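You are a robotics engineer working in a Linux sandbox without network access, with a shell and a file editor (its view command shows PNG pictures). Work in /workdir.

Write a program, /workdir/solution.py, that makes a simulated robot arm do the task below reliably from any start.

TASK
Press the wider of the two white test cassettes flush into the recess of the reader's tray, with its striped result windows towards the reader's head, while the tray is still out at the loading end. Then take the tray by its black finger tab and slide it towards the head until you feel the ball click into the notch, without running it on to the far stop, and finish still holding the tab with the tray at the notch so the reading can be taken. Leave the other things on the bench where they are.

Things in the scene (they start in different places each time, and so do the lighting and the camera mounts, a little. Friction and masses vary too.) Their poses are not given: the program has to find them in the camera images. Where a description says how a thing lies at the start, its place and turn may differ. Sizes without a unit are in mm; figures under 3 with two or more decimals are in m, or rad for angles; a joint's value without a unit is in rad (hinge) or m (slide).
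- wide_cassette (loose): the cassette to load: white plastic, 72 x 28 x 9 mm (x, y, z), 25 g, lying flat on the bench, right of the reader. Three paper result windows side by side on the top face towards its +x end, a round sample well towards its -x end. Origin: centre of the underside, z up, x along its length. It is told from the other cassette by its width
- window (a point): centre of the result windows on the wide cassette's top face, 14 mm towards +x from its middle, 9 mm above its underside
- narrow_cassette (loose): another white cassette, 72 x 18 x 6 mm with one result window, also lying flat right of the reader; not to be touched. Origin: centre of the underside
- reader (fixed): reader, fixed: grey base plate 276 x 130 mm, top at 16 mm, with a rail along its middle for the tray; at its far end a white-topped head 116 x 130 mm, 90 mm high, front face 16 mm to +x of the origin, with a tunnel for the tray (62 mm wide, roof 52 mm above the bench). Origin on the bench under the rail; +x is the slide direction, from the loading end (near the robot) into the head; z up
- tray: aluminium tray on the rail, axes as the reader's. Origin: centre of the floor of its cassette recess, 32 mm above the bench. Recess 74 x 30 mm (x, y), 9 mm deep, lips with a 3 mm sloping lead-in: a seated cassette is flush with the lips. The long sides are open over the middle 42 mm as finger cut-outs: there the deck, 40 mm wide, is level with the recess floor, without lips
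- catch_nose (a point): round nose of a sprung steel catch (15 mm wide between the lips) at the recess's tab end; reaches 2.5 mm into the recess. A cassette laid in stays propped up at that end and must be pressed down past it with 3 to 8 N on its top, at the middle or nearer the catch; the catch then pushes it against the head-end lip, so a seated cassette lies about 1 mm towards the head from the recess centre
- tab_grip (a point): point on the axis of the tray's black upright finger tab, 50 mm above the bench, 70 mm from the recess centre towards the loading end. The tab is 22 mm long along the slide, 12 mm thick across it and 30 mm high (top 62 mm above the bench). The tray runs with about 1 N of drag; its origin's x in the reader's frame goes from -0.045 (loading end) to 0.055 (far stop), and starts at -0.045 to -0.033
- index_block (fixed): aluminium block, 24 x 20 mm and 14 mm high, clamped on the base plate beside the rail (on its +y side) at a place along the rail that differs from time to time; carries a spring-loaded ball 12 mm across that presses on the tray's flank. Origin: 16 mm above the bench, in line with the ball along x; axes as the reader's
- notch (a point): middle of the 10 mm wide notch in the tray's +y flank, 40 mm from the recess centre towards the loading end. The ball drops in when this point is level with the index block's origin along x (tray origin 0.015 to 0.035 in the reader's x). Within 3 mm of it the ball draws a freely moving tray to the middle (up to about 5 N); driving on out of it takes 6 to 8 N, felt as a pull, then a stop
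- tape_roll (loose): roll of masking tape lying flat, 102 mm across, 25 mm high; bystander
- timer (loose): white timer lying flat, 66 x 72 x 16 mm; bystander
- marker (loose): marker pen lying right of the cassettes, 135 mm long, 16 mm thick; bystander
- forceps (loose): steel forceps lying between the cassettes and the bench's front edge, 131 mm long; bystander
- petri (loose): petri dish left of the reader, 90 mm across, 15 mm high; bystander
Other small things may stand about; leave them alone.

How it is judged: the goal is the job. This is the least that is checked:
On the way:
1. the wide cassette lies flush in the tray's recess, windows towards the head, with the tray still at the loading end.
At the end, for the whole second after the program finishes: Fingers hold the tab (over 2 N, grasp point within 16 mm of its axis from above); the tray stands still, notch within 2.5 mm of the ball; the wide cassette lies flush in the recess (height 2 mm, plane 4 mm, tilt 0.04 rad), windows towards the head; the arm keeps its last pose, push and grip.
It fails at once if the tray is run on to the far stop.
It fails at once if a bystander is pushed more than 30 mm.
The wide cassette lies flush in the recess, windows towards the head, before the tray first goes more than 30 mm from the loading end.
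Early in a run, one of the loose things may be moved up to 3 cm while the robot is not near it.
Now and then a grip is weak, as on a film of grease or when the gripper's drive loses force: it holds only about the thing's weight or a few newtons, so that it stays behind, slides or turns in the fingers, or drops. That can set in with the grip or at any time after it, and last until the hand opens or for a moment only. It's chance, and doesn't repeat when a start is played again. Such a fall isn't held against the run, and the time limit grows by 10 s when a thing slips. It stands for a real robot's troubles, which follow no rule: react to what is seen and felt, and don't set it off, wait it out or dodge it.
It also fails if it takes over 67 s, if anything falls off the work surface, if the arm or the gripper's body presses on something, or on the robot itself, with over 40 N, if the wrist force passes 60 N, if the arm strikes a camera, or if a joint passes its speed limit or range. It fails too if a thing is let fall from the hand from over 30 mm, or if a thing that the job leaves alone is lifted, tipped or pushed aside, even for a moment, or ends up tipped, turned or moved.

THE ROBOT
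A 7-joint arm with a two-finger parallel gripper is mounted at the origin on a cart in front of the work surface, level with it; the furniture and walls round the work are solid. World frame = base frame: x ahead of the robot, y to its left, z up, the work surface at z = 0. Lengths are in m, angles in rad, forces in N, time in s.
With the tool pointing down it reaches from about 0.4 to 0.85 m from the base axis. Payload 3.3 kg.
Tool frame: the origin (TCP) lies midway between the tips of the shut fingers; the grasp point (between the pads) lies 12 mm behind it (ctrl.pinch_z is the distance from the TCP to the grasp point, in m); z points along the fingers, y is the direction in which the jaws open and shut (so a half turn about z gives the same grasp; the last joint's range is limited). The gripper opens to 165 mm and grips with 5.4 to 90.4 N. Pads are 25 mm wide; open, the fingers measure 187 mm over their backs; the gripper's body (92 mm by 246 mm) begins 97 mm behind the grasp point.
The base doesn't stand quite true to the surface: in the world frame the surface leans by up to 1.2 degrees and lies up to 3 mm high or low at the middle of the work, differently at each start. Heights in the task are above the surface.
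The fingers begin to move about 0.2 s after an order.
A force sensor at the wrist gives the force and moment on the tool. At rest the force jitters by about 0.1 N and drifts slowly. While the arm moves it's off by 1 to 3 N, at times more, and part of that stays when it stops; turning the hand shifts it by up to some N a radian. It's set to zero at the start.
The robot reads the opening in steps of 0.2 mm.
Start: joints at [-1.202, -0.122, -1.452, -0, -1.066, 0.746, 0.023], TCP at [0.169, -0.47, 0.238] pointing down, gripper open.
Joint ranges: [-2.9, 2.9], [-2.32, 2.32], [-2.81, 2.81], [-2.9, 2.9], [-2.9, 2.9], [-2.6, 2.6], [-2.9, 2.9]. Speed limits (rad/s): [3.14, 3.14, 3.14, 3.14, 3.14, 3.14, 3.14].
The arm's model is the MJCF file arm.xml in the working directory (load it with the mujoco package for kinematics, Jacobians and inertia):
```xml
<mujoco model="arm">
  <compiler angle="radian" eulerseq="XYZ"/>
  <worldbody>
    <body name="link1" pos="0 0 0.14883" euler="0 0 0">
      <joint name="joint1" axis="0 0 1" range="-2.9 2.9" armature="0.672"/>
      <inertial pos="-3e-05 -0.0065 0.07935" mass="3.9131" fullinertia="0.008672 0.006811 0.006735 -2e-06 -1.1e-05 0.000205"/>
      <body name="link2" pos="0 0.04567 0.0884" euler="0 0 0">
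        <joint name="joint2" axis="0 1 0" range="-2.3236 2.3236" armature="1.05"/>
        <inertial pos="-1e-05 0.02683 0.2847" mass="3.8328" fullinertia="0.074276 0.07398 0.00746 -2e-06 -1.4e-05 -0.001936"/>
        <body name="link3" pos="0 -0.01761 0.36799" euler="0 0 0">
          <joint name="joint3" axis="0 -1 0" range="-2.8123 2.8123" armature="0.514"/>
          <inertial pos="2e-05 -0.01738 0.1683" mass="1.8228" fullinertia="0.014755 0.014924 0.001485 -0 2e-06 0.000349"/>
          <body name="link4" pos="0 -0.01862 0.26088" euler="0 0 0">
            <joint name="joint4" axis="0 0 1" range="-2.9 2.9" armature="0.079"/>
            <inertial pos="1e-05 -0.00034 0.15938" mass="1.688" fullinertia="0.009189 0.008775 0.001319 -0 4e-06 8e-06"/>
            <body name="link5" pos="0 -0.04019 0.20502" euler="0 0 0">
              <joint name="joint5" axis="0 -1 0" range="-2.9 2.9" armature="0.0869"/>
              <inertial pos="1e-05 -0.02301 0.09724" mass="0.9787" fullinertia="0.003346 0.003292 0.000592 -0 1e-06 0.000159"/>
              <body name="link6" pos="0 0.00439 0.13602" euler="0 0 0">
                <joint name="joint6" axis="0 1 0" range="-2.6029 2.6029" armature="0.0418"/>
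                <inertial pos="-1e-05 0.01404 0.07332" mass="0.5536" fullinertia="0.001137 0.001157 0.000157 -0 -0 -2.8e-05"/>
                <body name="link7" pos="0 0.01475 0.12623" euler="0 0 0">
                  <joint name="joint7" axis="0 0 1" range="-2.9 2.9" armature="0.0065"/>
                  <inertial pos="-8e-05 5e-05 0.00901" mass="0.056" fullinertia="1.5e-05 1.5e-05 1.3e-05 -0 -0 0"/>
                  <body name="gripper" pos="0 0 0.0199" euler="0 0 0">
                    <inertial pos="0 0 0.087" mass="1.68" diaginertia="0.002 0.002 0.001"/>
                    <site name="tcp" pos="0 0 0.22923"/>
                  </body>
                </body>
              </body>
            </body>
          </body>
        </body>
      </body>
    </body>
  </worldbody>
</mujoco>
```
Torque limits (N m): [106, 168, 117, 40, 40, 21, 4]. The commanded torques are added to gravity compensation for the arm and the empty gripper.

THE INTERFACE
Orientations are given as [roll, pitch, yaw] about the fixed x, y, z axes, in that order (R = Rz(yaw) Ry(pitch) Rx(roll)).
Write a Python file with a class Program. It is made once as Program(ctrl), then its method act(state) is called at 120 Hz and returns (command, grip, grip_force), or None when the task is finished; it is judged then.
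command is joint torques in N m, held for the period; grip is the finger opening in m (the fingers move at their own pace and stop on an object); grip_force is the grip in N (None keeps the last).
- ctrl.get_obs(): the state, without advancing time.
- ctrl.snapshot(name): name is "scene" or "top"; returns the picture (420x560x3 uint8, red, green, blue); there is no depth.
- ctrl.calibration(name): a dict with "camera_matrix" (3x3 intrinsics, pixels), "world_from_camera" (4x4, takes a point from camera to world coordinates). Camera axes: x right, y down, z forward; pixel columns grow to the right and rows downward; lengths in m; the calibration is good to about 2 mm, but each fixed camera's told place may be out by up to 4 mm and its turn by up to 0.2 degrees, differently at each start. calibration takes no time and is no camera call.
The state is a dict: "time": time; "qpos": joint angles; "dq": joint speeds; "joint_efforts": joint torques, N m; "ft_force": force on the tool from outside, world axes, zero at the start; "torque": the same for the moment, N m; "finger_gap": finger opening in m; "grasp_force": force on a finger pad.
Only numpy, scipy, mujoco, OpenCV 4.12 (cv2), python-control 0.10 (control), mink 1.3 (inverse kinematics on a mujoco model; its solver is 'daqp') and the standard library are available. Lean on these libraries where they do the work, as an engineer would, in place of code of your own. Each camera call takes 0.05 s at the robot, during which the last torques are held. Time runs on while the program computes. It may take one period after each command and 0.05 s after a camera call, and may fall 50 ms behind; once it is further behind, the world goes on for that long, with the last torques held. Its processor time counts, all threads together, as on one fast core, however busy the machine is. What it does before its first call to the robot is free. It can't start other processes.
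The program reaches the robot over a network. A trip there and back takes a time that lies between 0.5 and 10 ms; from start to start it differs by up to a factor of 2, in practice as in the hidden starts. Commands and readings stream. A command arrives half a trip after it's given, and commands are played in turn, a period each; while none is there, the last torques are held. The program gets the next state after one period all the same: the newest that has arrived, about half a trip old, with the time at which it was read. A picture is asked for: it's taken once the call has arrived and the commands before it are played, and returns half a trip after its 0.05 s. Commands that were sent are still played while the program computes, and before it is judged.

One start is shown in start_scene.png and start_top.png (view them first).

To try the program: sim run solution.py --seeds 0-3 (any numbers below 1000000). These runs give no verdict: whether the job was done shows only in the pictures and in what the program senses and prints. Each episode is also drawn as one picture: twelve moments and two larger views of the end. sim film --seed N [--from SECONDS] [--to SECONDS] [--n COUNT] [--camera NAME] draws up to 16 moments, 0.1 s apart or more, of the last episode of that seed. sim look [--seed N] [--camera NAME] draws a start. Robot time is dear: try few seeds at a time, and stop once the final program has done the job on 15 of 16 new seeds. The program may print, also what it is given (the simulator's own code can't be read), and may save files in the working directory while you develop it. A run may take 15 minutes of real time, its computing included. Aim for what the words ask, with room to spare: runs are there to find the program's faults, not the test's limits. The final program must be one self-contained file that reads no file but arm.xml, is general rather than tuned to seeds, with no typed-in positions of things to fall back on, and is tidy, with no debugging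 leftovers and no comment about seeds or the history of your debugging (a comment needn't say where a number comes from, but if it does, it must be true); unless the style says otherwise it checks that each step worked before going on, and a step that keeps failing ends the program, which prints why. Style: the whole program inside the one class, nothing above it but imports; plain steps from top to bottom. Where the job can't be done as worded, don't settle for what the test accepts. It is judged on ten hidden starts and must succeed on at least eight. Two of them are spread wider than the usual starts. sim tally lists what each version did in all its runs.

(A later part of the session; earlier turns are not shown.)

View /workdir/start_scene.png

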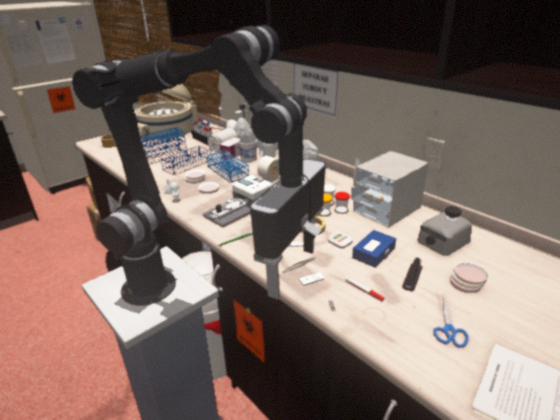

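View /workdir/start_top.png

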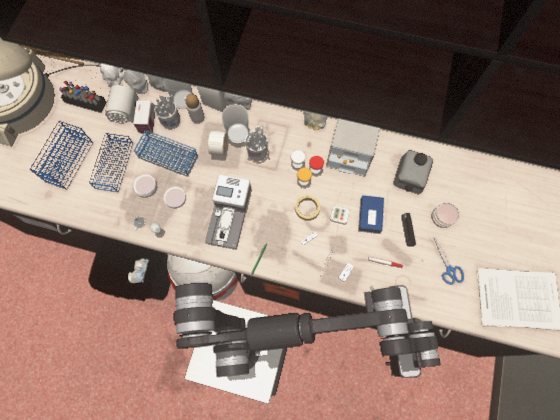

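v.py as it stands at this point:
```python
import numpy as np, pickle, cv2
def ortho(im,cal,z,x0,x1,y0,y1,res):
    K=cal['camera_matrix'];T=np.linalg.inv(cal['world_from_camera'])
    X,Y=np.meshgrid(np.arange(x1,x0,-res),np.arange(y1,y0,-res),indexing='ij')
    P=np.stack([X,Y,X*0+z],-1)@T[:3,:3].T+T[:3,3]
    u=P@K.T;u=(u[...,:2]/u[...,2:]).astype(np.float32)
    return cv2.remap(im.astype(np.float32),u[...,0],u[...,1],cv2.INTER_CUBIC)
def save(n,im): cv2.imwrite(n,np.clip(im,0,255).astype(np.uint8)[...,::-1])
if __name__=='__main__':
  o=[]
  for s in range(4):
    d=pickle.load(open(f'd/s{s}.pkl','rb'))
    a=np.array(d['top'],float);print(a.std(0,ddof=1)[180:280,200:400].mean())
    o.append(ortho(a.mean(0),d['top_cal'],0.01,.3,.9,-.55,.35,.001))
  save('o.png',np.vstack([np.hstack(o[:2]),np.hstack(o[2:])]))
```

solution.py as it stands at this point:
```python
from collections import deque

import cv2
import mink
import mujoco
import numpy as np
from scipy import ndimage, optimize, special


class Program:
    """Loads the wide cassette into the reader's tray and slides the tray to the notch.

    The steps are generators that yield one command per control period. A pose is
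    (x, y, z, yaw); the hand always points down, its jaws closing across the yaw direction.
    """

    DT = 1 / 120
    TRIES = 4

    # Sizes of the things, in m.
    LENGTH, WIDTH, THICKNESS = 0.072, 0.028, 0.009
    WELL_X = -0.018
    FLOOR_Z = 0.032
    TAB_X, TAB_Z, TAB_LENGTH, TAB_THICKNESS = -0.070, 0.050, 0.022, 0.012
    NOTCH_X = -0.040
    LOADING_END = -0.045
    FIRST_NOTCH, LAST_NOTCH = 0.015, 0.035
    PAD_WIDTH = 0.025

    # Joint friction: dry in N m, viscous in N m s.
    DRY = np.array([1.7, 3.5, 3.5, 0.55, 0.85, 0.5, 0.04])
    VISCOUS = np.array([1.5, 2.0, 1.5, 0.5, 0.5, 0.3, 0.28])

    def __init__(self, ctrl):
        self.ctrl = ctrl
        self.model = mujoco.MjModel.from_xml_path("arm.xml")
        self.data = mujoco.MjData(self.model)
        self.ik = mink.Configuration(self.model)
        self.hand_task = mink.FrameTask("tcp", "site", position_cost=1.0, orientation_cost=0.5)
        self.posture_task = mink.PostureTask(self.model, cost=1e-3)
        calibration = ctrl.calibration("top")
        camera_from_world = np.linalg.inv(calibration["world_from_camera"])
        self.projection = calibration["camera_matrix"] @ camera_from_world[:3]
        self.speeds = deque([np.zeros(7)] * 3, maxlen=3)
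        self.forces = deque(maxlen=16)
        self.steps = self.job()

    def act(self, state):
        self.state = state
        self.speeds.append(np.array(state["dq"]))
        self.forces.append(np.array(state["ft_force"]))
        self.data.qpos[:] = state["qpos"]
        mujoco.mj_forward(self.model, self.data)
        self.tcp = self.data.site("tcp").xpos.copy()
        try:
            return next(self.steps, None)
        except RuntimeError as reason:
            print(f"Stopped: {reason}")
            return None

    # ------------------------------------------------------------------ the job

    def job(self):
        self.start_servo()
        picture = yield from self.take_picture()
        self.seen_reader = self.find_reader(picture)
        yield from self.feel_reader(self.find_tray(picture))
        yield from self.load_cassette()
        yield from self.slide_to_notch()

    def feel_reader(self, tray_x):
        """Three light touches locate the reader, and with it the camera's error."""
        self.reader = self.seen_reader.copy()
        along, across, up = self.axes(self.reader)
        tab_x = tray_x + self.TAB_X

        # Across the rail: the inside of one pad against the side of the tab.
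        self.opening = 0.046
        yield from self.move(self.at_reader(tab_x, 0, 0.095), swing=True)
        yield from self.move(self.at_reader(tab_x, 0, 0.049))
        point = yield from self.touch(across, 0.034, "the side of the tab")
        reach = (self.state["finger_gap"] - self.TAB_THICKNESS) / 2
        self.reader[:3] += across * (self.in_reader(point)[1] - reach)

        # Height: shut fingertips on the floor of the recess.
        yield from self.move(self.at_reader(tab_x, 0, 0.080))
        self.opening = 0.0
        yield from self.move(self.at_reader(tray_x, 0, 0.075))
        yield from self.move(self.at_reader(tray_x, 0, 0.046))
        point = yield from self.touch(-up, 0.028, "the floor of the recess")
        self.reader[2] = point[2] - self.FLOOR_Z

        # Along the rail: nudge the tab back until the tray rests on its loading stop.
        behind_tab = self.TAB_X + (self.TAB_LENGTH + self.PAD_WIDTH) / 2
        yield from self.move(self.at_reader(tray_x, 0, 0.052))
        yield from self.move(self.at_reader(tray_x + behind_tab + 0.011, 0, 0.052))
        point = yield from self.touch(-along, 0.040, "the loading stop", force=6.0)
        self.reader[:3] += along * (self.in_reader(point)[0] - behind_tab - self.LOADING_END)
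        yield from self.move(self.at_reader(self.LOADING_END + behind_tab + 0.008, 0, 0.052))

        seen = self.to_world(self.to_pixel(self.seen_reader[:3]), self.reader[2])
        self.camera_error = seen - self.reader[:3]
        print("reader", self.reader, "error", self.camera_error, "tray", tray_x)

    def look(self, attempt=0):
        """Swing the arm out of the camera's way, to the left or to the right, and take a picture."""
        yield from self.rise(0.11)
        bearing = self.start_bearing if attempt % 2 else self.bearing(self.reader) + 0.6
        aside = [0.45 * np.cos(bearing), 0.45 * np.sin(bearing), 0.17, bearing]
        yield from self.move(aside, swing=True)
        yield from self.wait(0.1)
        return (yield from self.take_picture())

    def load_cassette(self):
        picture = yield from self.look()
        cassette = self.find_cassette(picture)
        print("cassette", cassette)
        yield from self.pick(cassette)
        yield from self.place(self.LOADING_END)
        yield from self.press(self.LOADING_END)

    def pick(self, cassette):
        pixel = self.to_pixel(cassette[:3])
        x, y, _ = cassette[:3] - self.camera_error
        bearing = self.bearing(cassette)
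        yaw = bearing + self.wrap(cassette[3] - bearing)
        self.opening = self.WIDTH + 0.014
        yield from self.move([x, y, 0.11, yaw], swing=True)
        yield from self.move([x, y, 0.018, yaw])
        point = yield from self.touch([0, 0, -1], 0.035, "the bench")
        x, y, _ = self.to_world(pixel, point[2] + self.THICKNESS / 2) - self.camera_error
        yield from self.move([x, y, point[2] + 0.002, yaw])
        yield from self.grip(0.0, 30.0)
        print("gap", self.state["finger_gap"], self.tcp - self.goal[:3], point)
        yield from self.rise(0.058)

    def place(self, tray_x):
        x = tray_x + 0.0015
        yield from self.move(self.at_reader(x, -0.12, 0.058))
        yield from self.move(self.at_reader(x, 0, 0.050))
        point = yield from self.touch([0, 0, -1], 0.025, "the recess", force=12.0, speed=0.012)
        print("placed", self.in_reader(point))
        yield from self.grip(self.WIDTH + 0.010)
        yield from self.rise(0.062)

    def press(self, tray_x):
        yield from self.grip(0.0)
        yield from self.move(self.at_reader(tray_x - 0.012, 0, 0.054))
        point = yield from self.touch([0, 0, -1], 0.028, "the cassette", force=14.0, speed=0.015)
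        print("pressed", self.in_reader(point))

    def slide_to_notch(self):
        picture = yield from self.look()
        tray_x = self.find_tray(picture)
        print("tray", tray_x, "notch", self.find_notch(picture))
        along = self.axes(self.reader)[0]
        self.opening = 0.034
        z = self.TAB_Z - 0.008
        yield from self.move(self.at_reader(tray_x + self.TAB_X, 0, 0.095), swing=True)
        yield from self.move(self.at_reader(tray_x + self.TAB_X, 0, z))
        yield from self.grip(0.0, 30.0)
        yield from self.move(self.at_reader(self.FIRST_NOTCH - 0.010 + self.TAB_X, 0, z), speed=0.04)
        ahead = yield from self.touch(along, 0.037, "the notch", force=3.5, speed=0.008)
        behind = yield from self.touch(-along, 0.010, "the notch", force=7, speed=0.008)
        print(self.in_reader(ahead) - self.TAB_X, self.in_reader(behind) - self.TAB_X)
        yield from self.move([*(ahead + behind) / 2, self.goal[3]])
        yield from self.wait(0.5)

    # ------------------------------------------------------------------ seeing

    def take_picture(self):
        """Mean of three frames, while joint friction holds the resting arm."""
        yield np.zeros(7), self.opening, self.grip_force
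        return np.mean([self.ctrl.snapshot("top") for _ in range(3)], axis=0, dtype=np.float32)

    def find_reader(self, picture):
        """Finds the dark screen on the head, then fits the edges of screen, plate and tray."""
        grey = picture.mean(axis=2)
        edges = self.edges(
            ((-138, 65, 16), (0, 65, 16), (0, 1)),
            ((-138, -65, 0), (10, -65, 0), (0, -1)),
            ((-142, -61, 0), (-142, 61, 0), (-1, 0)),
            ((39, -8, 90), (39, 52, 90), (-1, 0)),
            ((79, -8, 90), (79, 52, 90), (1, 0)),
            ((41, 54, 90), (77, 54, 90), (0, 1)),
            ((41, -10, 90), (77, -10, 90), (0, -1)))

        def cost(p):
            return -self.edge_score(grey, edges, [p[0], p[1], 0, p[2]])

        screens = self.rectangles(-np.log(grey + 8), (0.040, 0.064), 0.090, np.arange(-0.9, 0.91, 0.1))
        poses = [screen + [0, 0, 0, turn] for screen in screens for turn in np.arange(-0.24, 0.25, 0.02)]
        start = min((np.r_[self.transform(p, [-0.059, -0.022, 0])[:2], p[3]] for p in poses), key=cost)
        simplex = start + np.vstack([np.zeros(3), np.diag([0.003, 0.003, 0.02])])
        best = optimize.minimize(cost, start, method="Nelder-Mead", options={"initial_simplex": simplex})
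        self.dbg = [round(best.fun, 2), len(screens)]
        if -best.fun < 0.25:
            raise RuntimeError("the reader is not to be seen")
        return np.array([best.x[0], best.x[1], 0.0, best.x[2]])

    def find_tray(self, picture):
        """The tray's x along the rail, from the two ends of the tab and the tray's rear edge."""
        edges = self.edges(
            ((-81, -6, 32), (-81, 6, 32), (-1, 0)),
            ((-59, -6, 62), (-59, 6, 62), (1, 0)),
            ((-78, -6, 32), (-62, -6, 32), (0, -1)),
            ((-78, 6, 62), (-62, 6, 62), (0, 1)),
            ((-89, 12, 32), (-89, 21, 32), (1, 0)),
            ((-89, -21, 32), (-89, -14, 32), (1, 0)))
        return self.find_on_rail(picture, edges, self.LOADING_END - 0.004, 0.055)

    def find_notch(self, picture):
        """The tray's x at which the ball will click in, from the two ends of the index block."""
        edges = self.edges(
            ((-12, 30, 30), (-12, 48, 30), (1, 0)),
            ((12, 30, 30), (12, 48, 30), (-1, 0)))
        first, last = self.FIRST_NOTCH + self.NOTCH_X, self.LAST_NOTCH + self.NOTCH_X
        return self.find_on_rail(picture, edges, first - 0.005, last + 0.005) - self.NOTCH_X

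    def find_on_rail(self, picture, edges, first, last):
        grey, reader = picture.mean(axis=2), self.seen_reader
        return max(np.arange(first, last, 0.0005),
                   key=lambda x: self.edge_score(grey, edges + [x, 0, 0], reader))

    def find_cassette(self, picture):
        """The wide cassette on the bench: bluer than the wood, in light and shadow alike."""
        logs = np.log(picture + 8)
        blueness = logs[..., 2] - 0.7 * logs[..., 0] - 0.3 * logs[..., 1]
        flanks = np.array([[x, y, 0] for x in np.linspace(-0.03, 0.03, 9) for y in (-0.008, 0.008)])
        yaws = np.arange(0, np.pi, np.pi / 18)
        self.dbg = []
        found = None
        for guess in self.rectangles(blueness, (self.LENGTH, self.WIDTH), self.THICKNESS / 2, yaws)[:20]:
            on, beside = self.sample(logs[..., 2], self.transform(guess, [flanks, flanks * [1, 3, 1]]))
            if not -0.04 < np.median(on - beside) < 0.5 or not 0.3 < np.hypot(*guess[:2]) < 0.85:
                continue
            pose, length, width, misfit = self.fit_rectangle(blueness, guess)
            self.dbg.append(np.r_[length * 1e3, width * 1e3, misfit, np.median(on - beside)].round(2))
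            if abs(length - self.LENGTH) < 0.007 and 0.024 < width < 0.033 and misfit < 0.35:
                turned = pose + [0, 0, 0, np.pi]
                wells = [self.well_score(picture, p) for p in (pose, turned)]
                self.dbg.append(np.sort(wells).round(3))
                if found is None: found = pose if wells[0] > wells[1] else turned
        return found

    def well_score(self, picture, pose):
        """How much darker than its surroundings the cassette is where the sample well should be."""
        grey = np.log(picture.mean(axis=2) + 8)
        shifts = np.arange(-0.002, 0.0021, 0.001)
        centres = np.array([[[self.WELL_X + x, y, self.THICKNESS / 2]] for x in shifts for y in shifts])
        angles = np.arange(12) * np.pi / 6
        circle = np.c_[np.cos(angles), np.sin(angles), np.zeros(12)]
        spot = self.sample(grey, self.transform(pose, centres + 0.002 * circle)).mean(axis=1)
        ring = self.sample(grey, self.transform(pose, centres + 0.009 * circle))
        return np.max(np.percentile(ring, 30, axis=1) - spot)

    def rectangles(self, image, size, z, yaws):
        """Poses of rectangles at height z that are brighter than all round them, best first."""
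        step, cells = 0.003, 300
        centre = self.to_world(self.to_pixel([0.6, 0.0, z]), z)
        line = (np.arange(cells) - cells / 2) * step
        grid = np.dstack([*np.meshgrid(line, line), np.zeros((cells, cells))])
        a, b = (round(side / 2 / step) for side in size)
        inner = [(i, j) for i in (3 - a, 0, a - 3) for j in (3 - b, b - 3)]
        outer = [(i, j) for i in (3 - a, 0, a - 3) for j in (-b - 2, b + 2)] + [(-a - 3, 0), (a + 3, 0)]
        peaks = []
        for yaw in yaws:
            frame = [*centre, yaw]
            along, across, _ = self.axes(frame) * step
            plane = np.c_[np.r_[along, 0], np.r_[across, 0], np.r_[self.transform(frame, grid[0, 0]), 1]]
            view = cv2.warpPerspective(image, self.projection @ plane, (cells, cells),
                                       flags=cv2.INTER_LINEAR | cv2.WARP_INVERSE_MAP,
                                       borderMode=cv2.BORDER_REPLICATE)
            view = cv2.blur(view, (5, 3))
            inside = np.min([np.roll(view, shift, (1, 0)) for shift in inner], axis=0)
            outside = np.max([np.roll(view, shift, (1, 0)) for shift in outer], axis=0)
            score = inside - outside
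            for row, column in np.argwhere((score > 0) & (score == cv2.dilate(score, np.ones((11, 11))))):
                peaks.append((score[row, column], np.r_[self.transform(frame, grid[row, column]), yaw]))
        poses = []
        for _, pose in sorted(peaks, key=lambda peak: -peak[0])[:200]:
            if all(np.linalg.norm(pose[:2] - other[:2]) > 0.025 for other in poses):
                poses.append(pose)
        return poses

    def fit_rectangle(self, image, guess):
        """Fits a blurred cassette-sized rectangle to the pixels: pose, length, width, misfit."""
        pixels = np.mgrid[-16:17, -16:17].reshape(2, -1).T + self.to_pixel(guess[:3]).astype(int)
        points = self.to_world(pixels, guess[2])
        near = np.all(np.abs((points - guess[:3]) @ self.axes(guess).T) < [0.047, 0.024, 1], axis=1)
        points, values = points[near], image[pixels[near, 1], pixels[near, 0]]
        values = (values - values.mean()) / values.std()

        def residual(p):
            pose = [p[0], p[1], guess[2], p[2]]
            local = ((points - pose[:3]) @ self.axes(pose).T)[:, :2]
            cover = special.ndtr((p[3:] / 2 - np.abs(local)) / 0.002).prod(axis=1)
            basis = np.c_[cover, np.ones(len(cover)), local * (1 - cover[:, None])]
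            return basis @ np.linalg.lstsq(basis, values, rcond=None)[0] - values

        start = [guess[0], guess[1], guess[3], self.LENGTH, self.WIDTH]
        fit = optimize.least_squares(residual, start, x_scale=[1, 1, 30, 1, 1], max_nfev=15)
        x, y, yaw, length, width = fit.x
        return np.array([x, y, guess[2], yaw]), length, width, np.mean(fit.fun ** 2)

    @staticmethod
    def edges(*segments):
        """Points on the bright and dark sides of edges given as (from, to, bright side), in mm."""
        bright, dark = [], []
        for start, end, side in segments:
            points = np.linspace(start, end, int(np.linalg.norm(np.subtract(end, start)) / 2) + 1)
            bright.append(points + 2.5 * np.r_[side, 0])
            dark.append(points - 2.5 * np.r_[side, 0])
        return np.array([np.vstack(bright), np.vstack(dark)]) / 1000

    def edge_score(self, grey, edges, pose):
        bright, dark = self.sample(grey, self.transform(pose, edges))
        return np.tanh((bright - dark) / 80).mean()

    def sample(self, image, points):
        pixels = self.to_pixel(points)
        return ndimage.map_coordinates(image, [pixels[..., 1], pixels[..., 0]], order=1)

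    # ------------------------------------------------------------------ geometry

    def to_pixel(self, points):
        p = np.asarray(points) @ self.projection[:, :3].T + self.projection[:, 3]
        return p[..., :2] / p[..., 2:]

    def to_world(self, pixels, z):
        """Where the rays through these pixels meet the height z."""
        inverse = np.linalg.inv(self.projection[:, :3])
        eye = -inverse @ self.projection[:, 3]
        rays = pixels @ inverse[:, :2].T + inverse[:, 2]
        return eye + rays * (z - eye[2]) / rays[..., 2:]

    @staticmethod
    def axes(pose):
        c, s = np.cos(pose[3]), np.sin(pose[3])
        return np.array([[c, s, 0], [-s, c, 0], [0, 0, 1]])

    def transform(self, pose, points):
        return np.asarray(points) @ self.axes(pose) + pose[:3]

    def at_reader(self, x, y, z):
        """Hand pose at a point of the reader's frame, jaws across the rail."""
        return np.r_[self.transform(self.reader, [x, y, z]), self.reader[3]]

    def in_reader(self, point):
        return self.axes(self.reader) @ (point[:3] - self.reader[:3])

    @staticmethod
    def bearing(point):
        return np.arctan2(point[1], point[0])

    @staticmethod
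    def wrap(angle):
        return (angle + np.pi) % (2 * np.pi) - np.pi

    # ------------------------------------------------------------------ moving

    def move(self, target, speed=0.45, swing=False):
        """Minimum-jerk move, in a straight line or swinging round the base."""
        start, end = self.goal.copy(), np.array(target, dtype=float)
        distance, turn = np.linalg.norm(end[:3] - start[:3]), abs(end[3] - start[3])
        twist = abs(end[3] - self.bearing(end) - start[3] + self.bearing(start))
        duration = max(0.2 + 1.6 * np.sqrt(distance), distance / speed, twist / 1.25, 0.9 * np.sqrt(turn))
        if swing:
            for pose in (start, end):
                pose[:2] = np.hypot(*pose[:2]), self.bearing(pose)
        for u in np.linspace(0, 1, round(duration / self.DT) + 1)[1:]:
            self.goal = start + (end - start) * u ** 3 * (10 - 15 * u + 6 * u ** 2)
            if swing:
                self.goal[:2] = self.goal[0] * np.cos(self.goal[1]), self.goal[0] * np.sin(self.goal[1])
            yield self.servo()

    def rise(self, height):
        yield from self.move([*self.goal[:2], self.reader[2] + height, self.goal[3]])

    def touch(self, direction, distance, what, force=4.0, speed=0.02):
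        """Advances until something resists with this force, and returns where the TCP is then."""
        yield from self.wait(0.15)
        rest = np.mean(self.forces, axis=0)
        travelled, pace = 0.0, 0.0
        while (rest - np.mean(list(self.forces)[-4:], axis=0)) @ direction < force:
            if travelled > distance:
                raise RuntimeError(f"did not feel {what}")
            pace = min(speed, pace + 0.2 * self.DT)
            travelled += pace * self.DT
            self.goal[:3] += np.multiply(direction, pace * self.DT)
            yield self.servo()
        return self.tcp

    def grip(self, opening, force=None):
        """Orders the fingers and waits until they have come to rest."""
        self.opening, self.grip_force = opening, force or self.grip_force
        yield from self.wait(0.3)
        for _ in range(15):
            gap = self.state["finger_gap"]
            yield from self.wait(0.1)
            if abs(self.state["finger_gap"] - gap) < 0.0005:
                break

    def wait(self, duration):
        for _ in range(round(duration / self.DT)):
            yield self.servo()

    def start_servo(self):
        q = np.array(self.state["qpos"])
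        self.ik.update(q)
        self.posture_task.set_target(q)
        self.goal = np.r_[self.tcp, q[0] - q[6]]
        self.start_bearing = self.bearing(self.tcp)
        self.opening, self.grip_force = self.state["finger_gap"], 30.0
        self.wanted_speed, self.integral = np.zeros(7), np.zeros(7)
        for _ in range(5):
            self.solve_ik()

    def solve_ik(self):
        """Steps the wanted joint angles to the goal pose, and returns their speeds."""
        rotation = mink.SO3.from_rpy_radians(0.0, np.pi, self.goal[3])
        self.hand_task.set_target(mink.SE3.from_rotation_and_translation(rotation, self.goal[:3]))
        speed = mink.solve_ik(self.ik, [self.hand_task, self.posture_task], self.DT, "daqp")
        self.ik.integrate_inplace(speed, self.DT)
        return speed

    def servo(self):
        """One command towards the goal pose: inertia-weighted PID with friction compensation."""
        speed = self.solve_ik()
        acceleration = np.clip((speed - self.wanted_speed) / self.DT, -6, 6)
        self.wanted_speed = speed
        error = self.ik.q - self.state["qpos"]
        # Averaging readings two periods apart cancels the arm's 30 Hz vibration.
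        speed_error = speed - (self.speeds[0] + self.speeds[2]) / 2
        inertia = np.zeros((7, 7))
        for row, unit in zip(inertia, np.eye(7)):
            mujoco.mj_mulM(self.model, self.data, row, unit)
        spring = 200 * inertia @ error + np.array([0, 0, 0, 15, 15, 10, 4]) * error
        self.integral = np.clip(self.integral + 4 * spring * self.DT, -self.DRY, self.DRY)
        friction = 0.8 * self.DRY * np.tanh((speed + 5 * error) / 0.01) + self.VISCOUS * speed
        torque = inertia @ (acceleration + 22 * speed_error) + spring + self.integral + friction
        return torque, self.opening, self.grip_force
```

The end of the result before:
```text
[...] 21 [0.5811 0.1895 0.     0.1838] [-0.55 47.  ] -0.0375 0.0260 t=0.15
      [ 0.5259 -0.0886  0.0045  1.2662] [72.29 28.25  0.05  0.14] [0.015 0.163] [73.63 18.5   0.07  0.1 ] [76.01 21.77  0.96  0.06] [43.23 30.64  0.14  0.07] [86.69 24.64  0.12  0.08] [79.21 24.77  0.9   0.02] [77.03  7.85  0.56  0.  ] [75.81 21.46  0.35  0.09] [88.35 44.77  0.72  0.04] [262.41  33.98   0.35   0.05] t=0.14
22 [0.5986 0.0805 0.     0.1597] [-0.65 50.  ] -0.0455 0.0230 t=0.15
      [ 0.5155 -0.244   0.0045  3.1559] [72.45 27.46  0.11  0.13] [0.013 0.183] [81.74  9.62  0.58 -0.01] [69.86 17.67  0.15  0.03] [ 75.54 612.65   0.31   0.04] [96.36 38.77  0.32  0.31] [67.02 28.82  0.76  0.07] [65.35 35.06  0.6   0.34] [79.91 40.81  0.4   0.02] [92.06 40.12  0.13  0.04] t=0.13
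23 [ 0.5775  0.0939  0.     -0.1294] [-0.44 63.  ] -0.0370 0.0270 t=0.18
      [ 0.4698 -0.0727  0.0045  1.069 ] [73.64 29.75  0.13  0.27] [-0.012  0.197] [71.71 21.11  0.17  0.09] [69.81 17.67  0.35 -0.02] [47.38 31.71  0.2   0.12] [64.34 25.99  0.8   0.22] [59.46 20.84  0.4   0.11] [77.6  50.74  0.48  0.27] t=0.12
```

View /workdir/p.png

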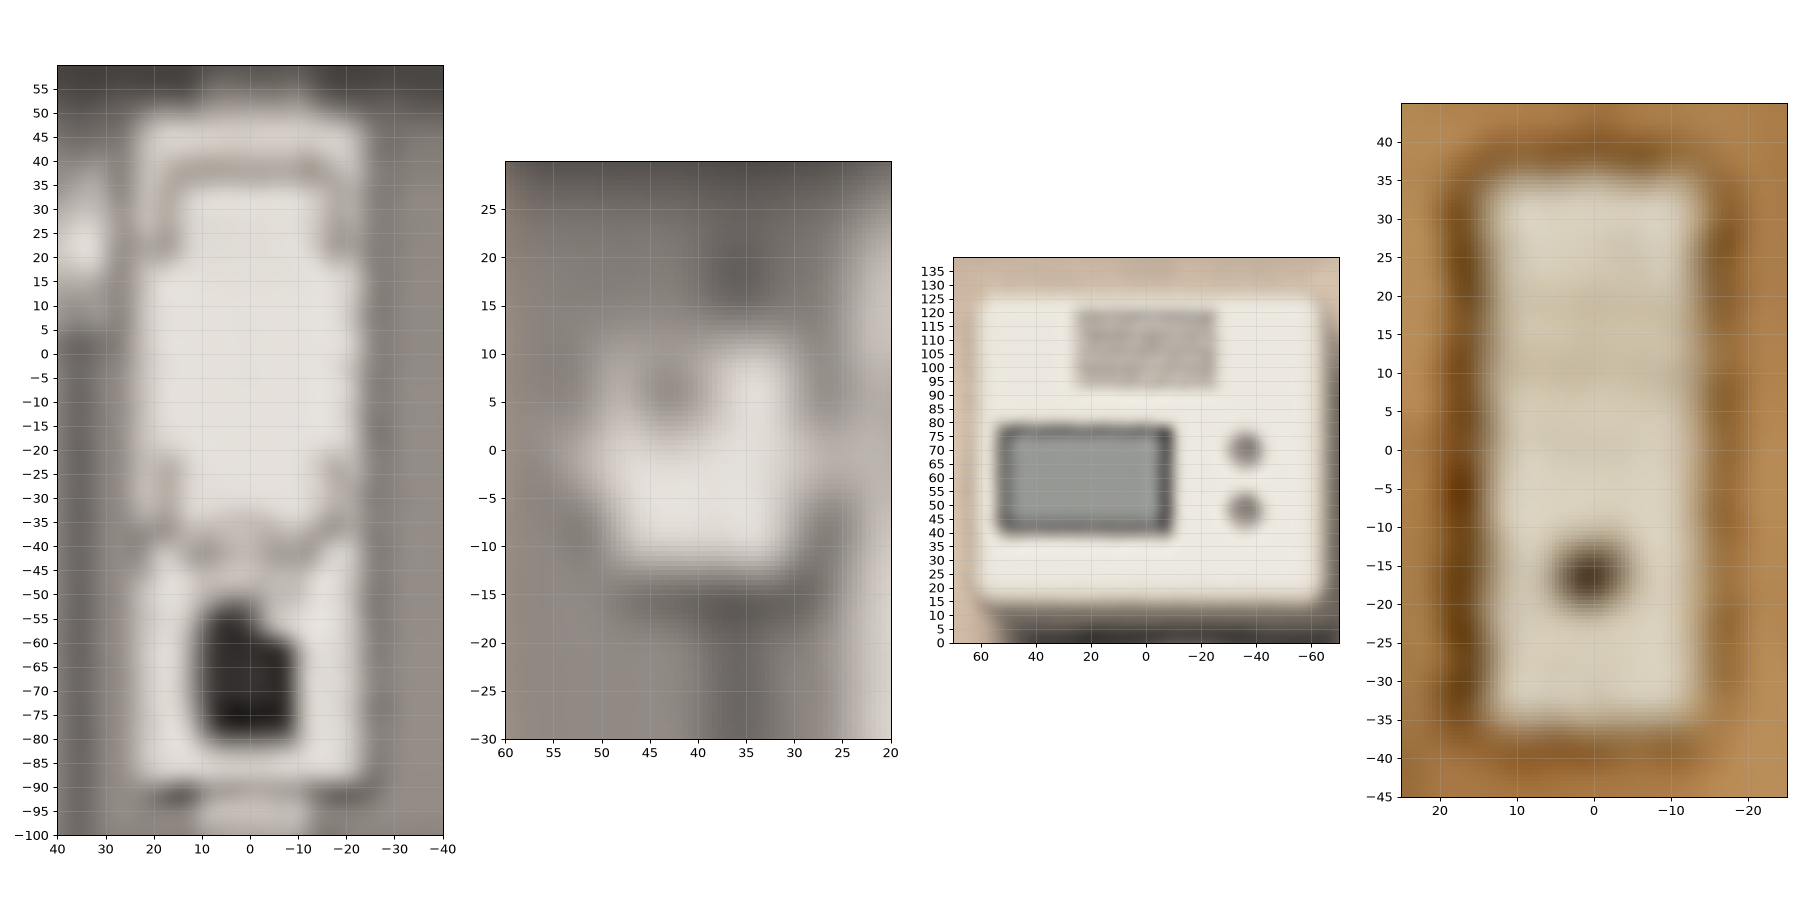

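```bash
cd /workdir; sed -i 's/WELL_X = -0.018/WELL_X = -0.0165/' solution.py
cat > tail.txt <<'E'

import pickle
Base=Program
class Program(Base):
    def __init__(s,c):
        np.set_printoptions(precision=4,suppress=True,linewidth=200)
        super().__init__(c);s.L=[];s.P=[];s.cal=c.calibration('top');s.key='%.6f'%s.cal['world_from_camera'][0,3];print('key',s.key);s.last=None
    def dump(s): pickle.dump(dict(L=np.array(s.L),P=s.P,cal=s.cal,**{k:getattr(s,k,None) for k in('reader','seen_reader','camera_error')}),open('d/run_%s.pkl'%s.key,'wb'))
    def take_picture(s):
        p=yield from super().take_picture();s.P.append(p);s.dump();return p
    def act(s,st):
        r=super().act(st)
        if r is None: s.dump();print('end',st['time']);return r
        s.L.append(np.r_[st['time'],s.goal,s.tcp,st['ft_force'],st['finger_gap'],st['grasp_force'],s.ik.q,st['qpos'],r[0],st['torque']])
        return r
E
cat > go.sh <<'E'
cat solution.py tail.txt $2 > dev.py; sim run dev.py --seeds $1 | tee out.txt; awk '/^seed/{s=$2;sub(":","",s)} / key /{print "mv d/run_"$2".pkl d/r"s".pkl"}' out.txt | sh
E
cat > pl.py <<'E'
import sys,pickle,numpy as np,matplotlib.pyplot as plt
d=pickle.load(open(f'd/r{sys.argv[1]}.pkl','rb'));L=d['L'];r=d['reader']
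if len(sys.argv)>2:L=L[(L[:,0]>float(sys.argv[2]))&(L[:,0]<float(sys.argv[3]))]
t=L[:,0];c,s=np.cos(r[3]),np.sin(r[3]);A=np.array([[c,s,0],[-s,c,0],[0,0,1]]).T
f,a=plt.subplots(6,1,figsize=(20,15),sharex=True)
a[0].plot(t,((L[:,5:8]-r[:3])@A*1e3).clip(-150,150));a[1].plot(t,(L[:,5:8]-L[:,1:4])@A*1e3);a[2].plot(t,L[:,8:11]@A);a[3].plot(t,L[:,11].clip(0,.06)*1e3,t,L[:,12]);a[4].plot(t,(L[:,13:20]-L[:,20:27])*1e3);a[5].plot(t,L[:,20:27]);a[5].legend(list('1234567'))
for x in a:x.grid()
plt.tight_layout();plt.savefig('p.png',dpi=90)
E
sh go.sh 0; python3 pl.py 0
```

View /workdir/p.png

```text
seed 0: ran (34.57 s, 0.21 s of it while the program computed)
  peaks (forces smoothed over 0.04 s; joint_speed as a share of its limit): {'wrist_N': 19.77, 'joint_speed': 0.59}
  printed:
    key 0.012431
    reader [ 0.57    0.1626  0.0049 -0.1925] error [ 0.0044 -0.0008 -0.    ] tray -0.03949999999999999
    cassette [ 0.423  -0.1958  0.0045  5.1474]
    gap 0.027714 [-0.0005  0.0002 -0.0014] [ 0.4186 -0.1949  0.001 ]
    placed [-0.0425 -0.0004  0.0323]
    pressed [-0.0568  0.0004  0.0409]
    tray -0.040499999999999994 notch 0.030500000000000017
    [0.0305 0.0701 0.1125] [0.0304 0.0702 0.1124]
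    end 33.2667
seed 0 drawn, picture: /workdir/pics/film_26_0.png
1 run
```

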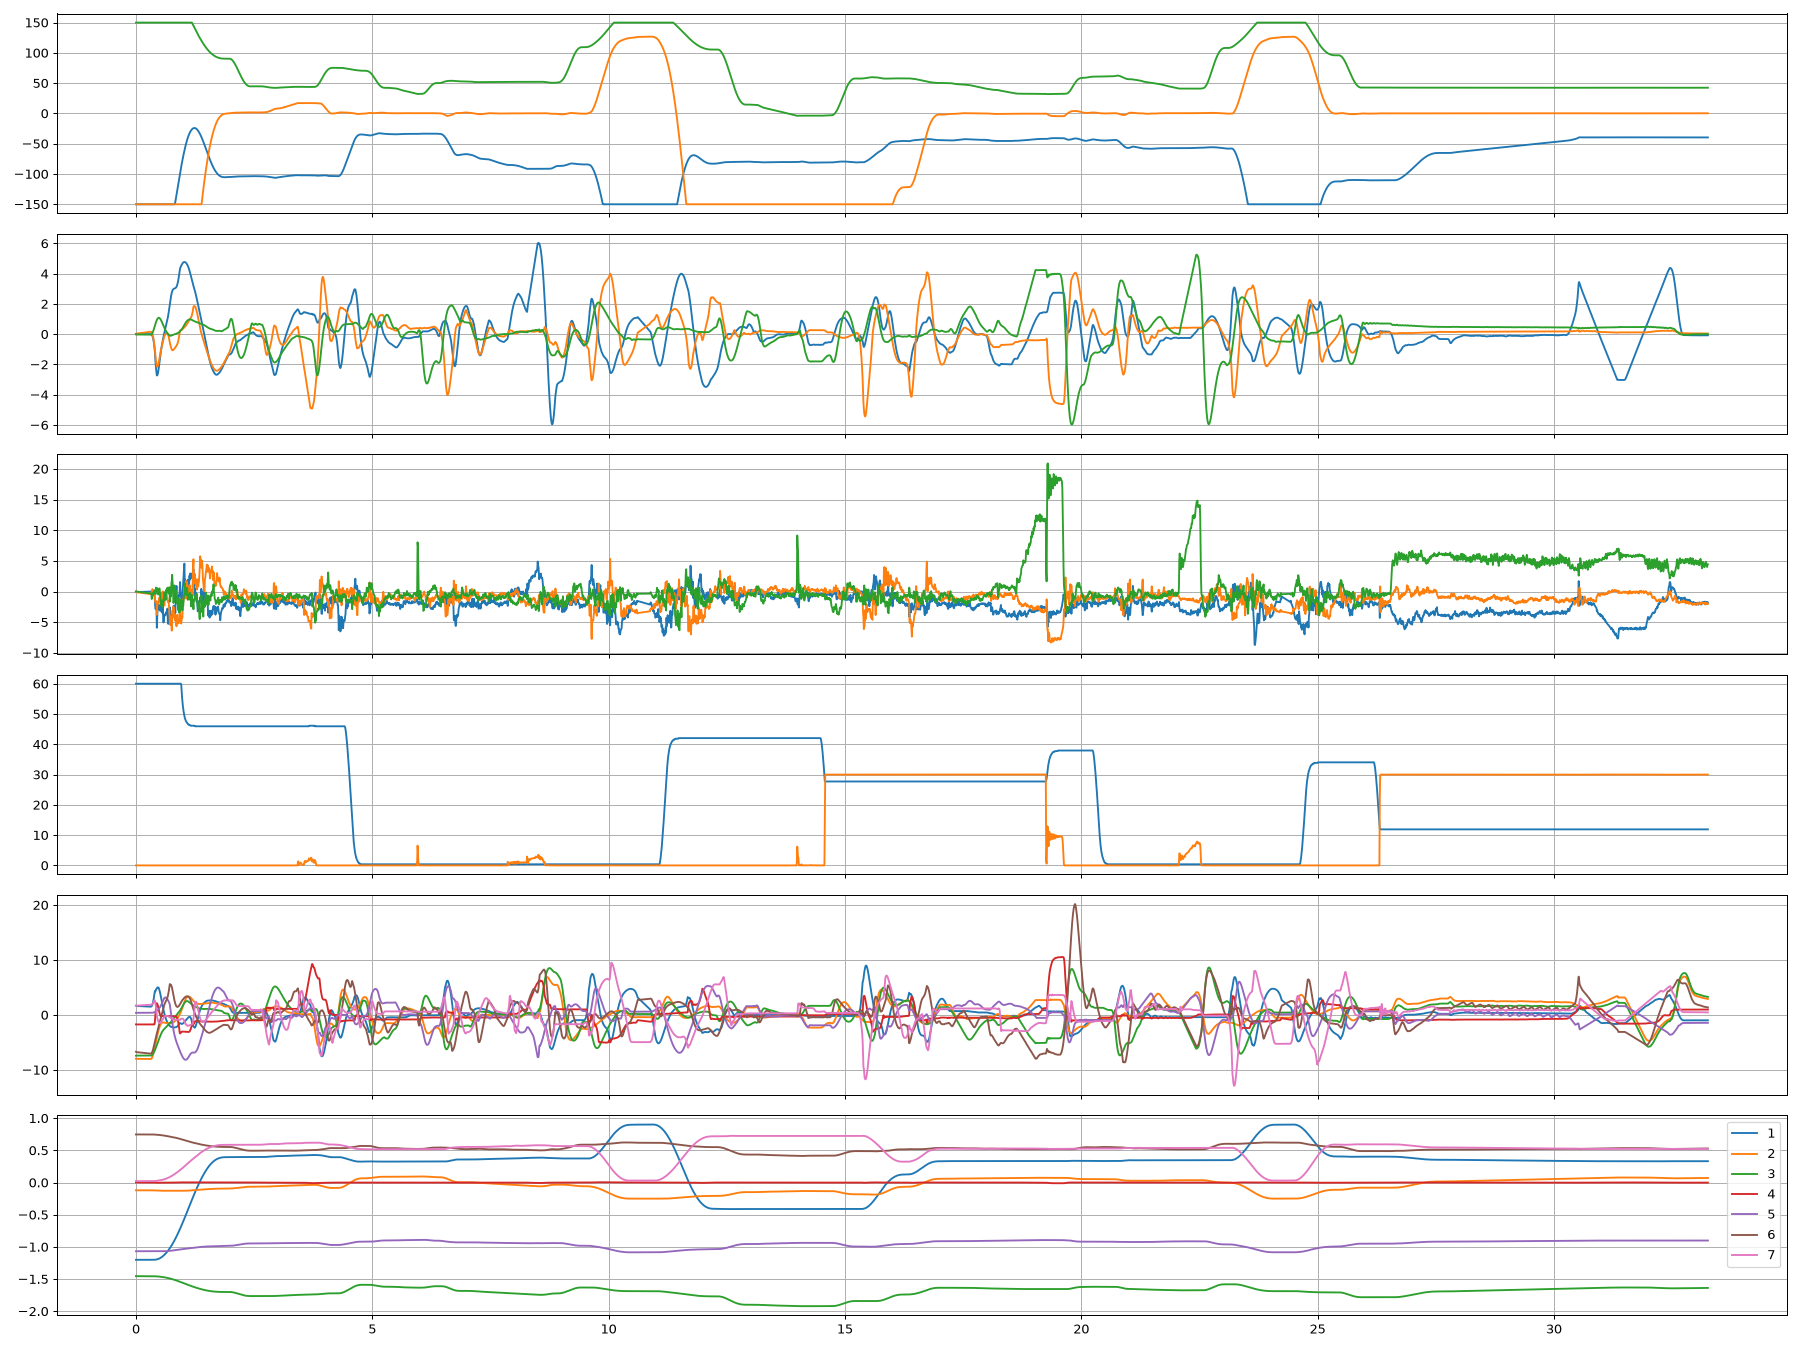

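```bash
cd /workdir; cat > p3.py <<'E'
import pickle,numpy as np,mujoco,matplotlib.pyplot as plt,sys
from scipy.ndimage import gaussian_filter1d as G1
np.set_printoptions(precision=3,suppress=True,linewidth=150)
L=pickle.load(open(f'd/r{sys.argv[1]}.pkl','rb'))['L']
m=mujoco.MjModel.from_xml_path('arm.xml');d=mujoco.MjData(m)
q=G1(L[:,20:27],4,axis=0);v=np.gradient(q,axis=0)*120;a=np.gradient(v,axis=0)*120;tau=G1(L[:,27:34],4,axis=0)
D=[];G=[]
for i in range(len(L)):
    d.qpos[:]=q[i];d.qvel[:]=0;mujoco.mj_forward(m,d);g=d.qfrc_bias.copy();d.qvel[:]=v[i];d.qacc[:]=a[i];mujoco.mj_inverse(m,d);D.append(d.qfrc_inverse-g);G.append(g)
D=np.array(D);G=np.array(G)
f,ax=plt.subplots(2,4,figsize=(20,10))
for j in range(7):
    w=(abs(v[:,j])>.02)&(L[:,0]<25)
    out=[]
    for k in range(6):
        R=np.roll(tau[:,j],k)-D[:,j];B=np.c_[np.sign(v[:,j]),v[:,j],R*0+1,D[:,j]][w];c=np.linalg.lstsq(B,R[w],rcond=None)[0];out.append((np.std(B@c-R[w]),k,c))
    print(j,min(out),np.array([o[0] for o in out]))
    ax.flat[j].scatter(v[:,j].clip(-.5,.5),np.roll(tau[:,j],2)-D[:,j],c=L[:,0],s=3);ax.flat[j].grid()
plt.tight_layout();plt.savefig('p.png',dpi=80)
E
python3 p3.py 0
cat > v4.py <<'E'
from v import *
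import sys
o=[]
for s in sys.argv[1:]:
    d=pickle.load(open(f'd/r{s}.pkl','rb'));r=d['seen_reader']
    o+=[ortho(p,d['cal'],.035,r[0]-.16,r[0]+.05,r[1]-.1,r[1]+.1,.0005)[:410,:390] for p in d['P']]
while len(o)%4:o.append(o[0]*0)
save('o.png',np.vstack([np.hstack(o[i:i+4]) for i in range(0,len(o),4)]))
E
python3 v4.py 0
```

View /workdir/p.png

View /workdir/o.png

View /workdir/pics/film_26_0.png

```text
0 (np.float64(0.43281713368774866), 2, array([1.774, 1.876, 0.039, 0.052])) [0.529 0.449 0.433 0.487 0.592 0.724]
1 (np.float64(0.3090396594650894), 1, array([ 4.371,  1.347, -0.062,  0.053])) [0.375 0.309 0.329 0.43  0.572 0.732]
2 (np.float64(0.20826335141908917), 1, array([3.989, 1.241, 0.012, 0.036])) [0.242 0.208 0.24  0.325 0.436 0.559]
3 (np.float64(0.3948134686643555), 0, array([ 0.055, -5.858,  0.648, -0.379])) [0.395 0.399 0.405 0.412 0.419 0.425]
4 (np.float64(0.16525938718322664), 2, array([ 0.667,  1.051, -0.014, -0.017])) [0.173 0.167 0.165 0.167 0.173 0.183]
5 (np.float64(0.19975831930518795), 5, array([ 0.317,  1.227,  0.007, -0.074])) [0.234 0.225 0.217 0.21  0.204 0.2  ]
6 (np.float64(0.012301267971215724), 4, array([ 0.038,  0.258,  0.002, -0.046])) [0.014 0.014 0.013 0.012 0.012 0.012]
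```

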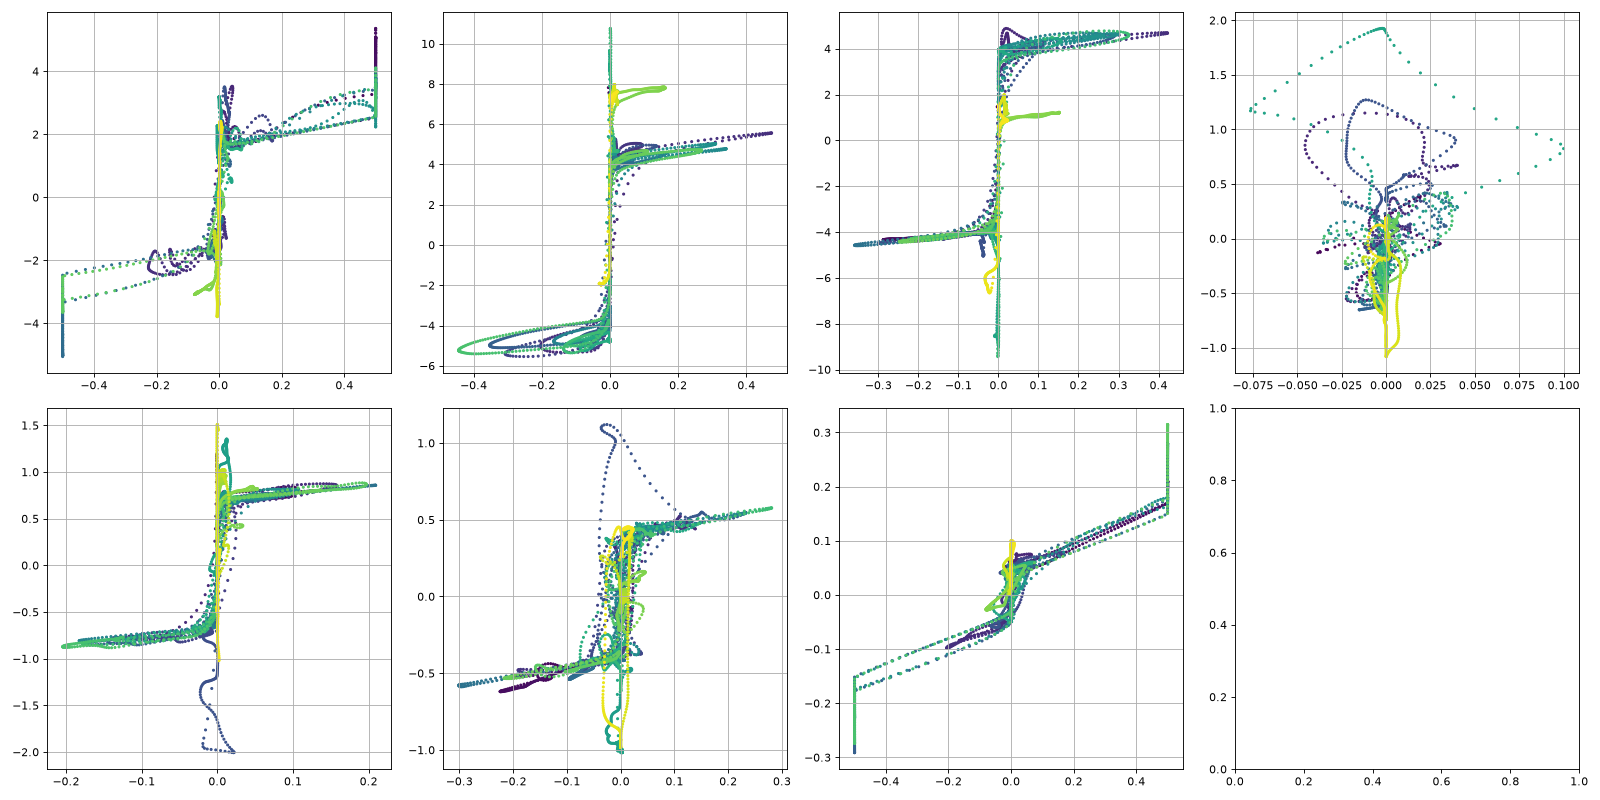

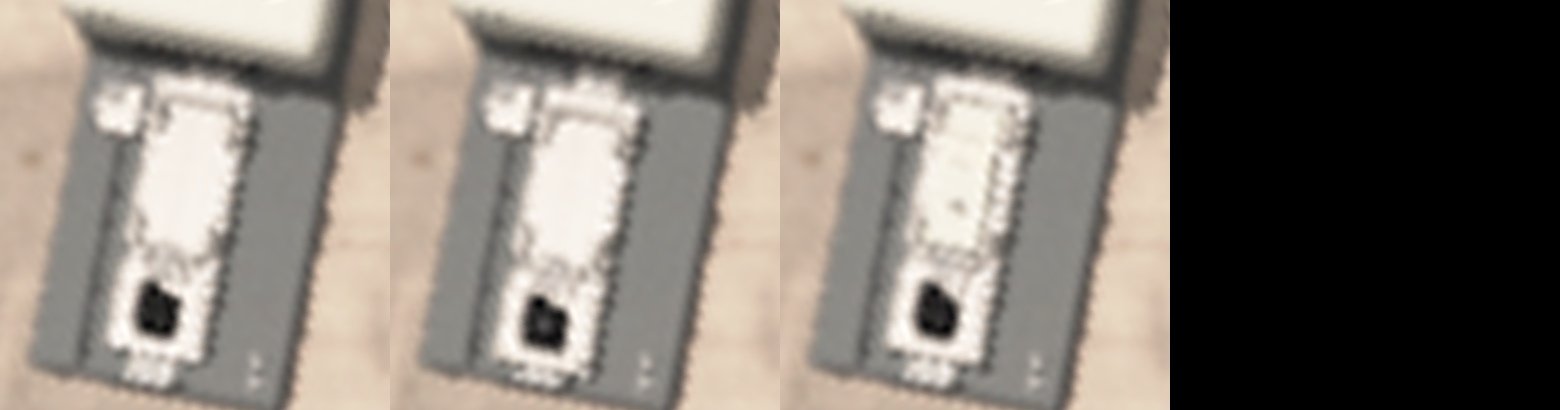

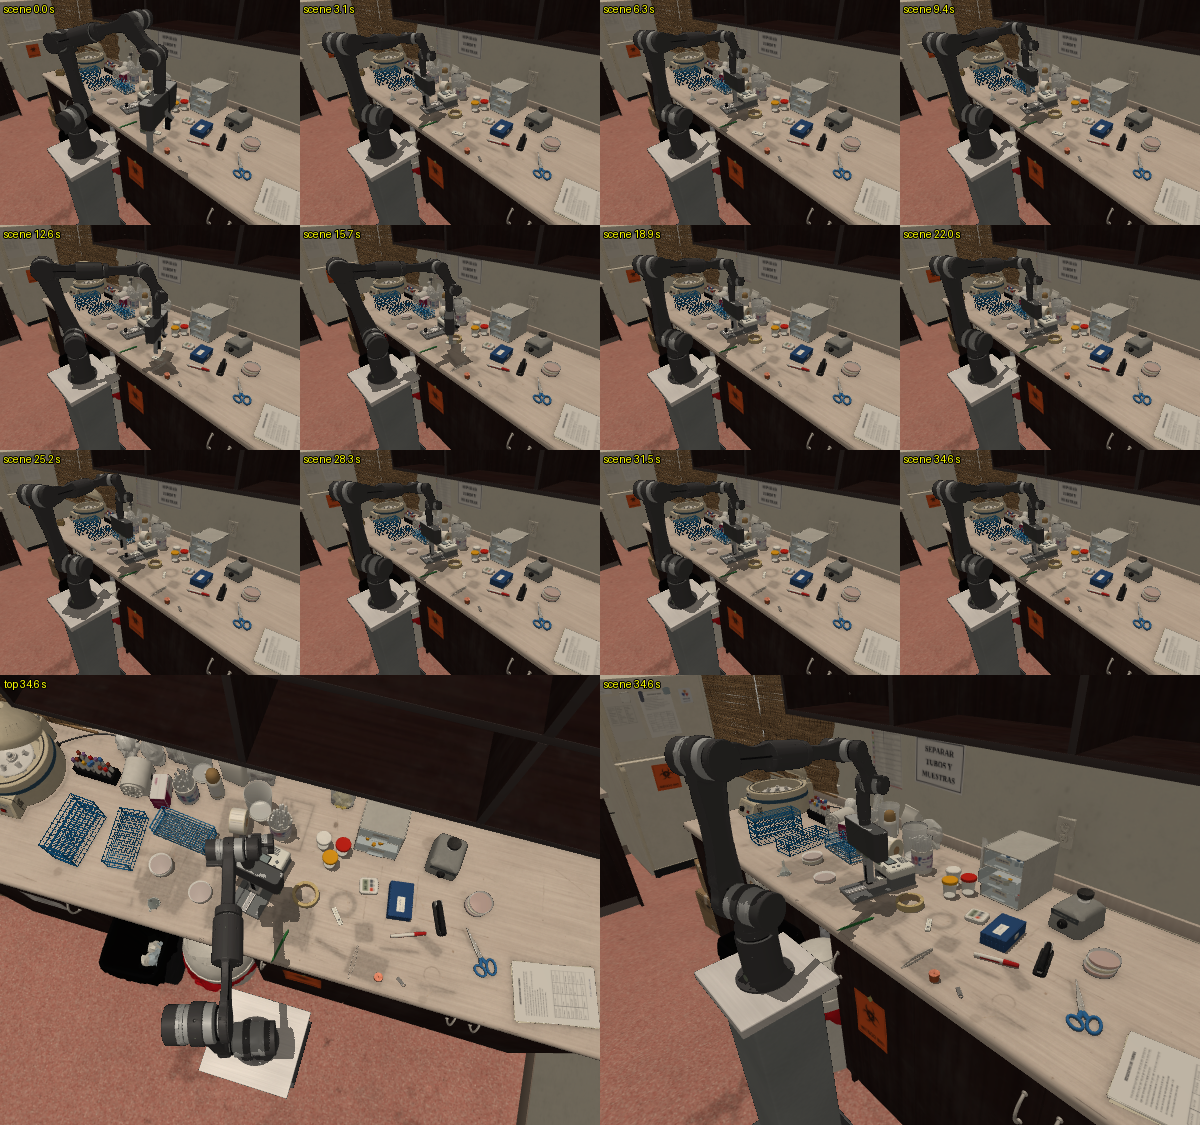

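```bash
cd /workdir; cat > pf.py <<'E'
import sys,pickle,numpy as np,matplotlib.pyplot as plt
n=len(sys.argv)-1;f,a=plt.subplots(2*n,3,figsize=(20,5*n),squeeze=False)
for i,k in enumerate(sys.argv[1:]):
    d=pickle.load(open(f'd/r{k}.pkl','rb'));L=d['L'];r=d['reader']
    t=L[:,0];c,s=np.cos(r[3]),np.sin(r[3]);A=np.array([[c,s,0],[-s,c,0],[0,0,1]]).T;P=(L[:,5:8]-r[:3])@A*1e3;F=L[:,8:11]@A
    tab=(abs(L[:,11]-.012)<.001)&(L[:,12]>2)&(P[:,0]>-68);ins=(abs(L[:,11]-.028)<.001)&(abs(P[:,1])<5)&(P[:,2]<49)&(L[:,12]>2)
    for j,(w,e,o) in enumerate((((t>2)&(t<9.5),0,[-92,0,32]),(ins,4,[-45,0,32]),(tab,0,[-70,0,42]))):
        if not w.any():continue
        w=(t>t[w][0])&(t<t[w][-1]+e);a[2*i,j].plot(t[w],(P[w]-o).clip(-15,40 if j==2 else 20));a[2*i+1,j].plot(t[w],F[w])
for x in a.flat:x.grid()
plt.tight_layout();plt.savefig('p.png',dpi=90)
E
python3 pf.py 0
```

View /workdir/p.png

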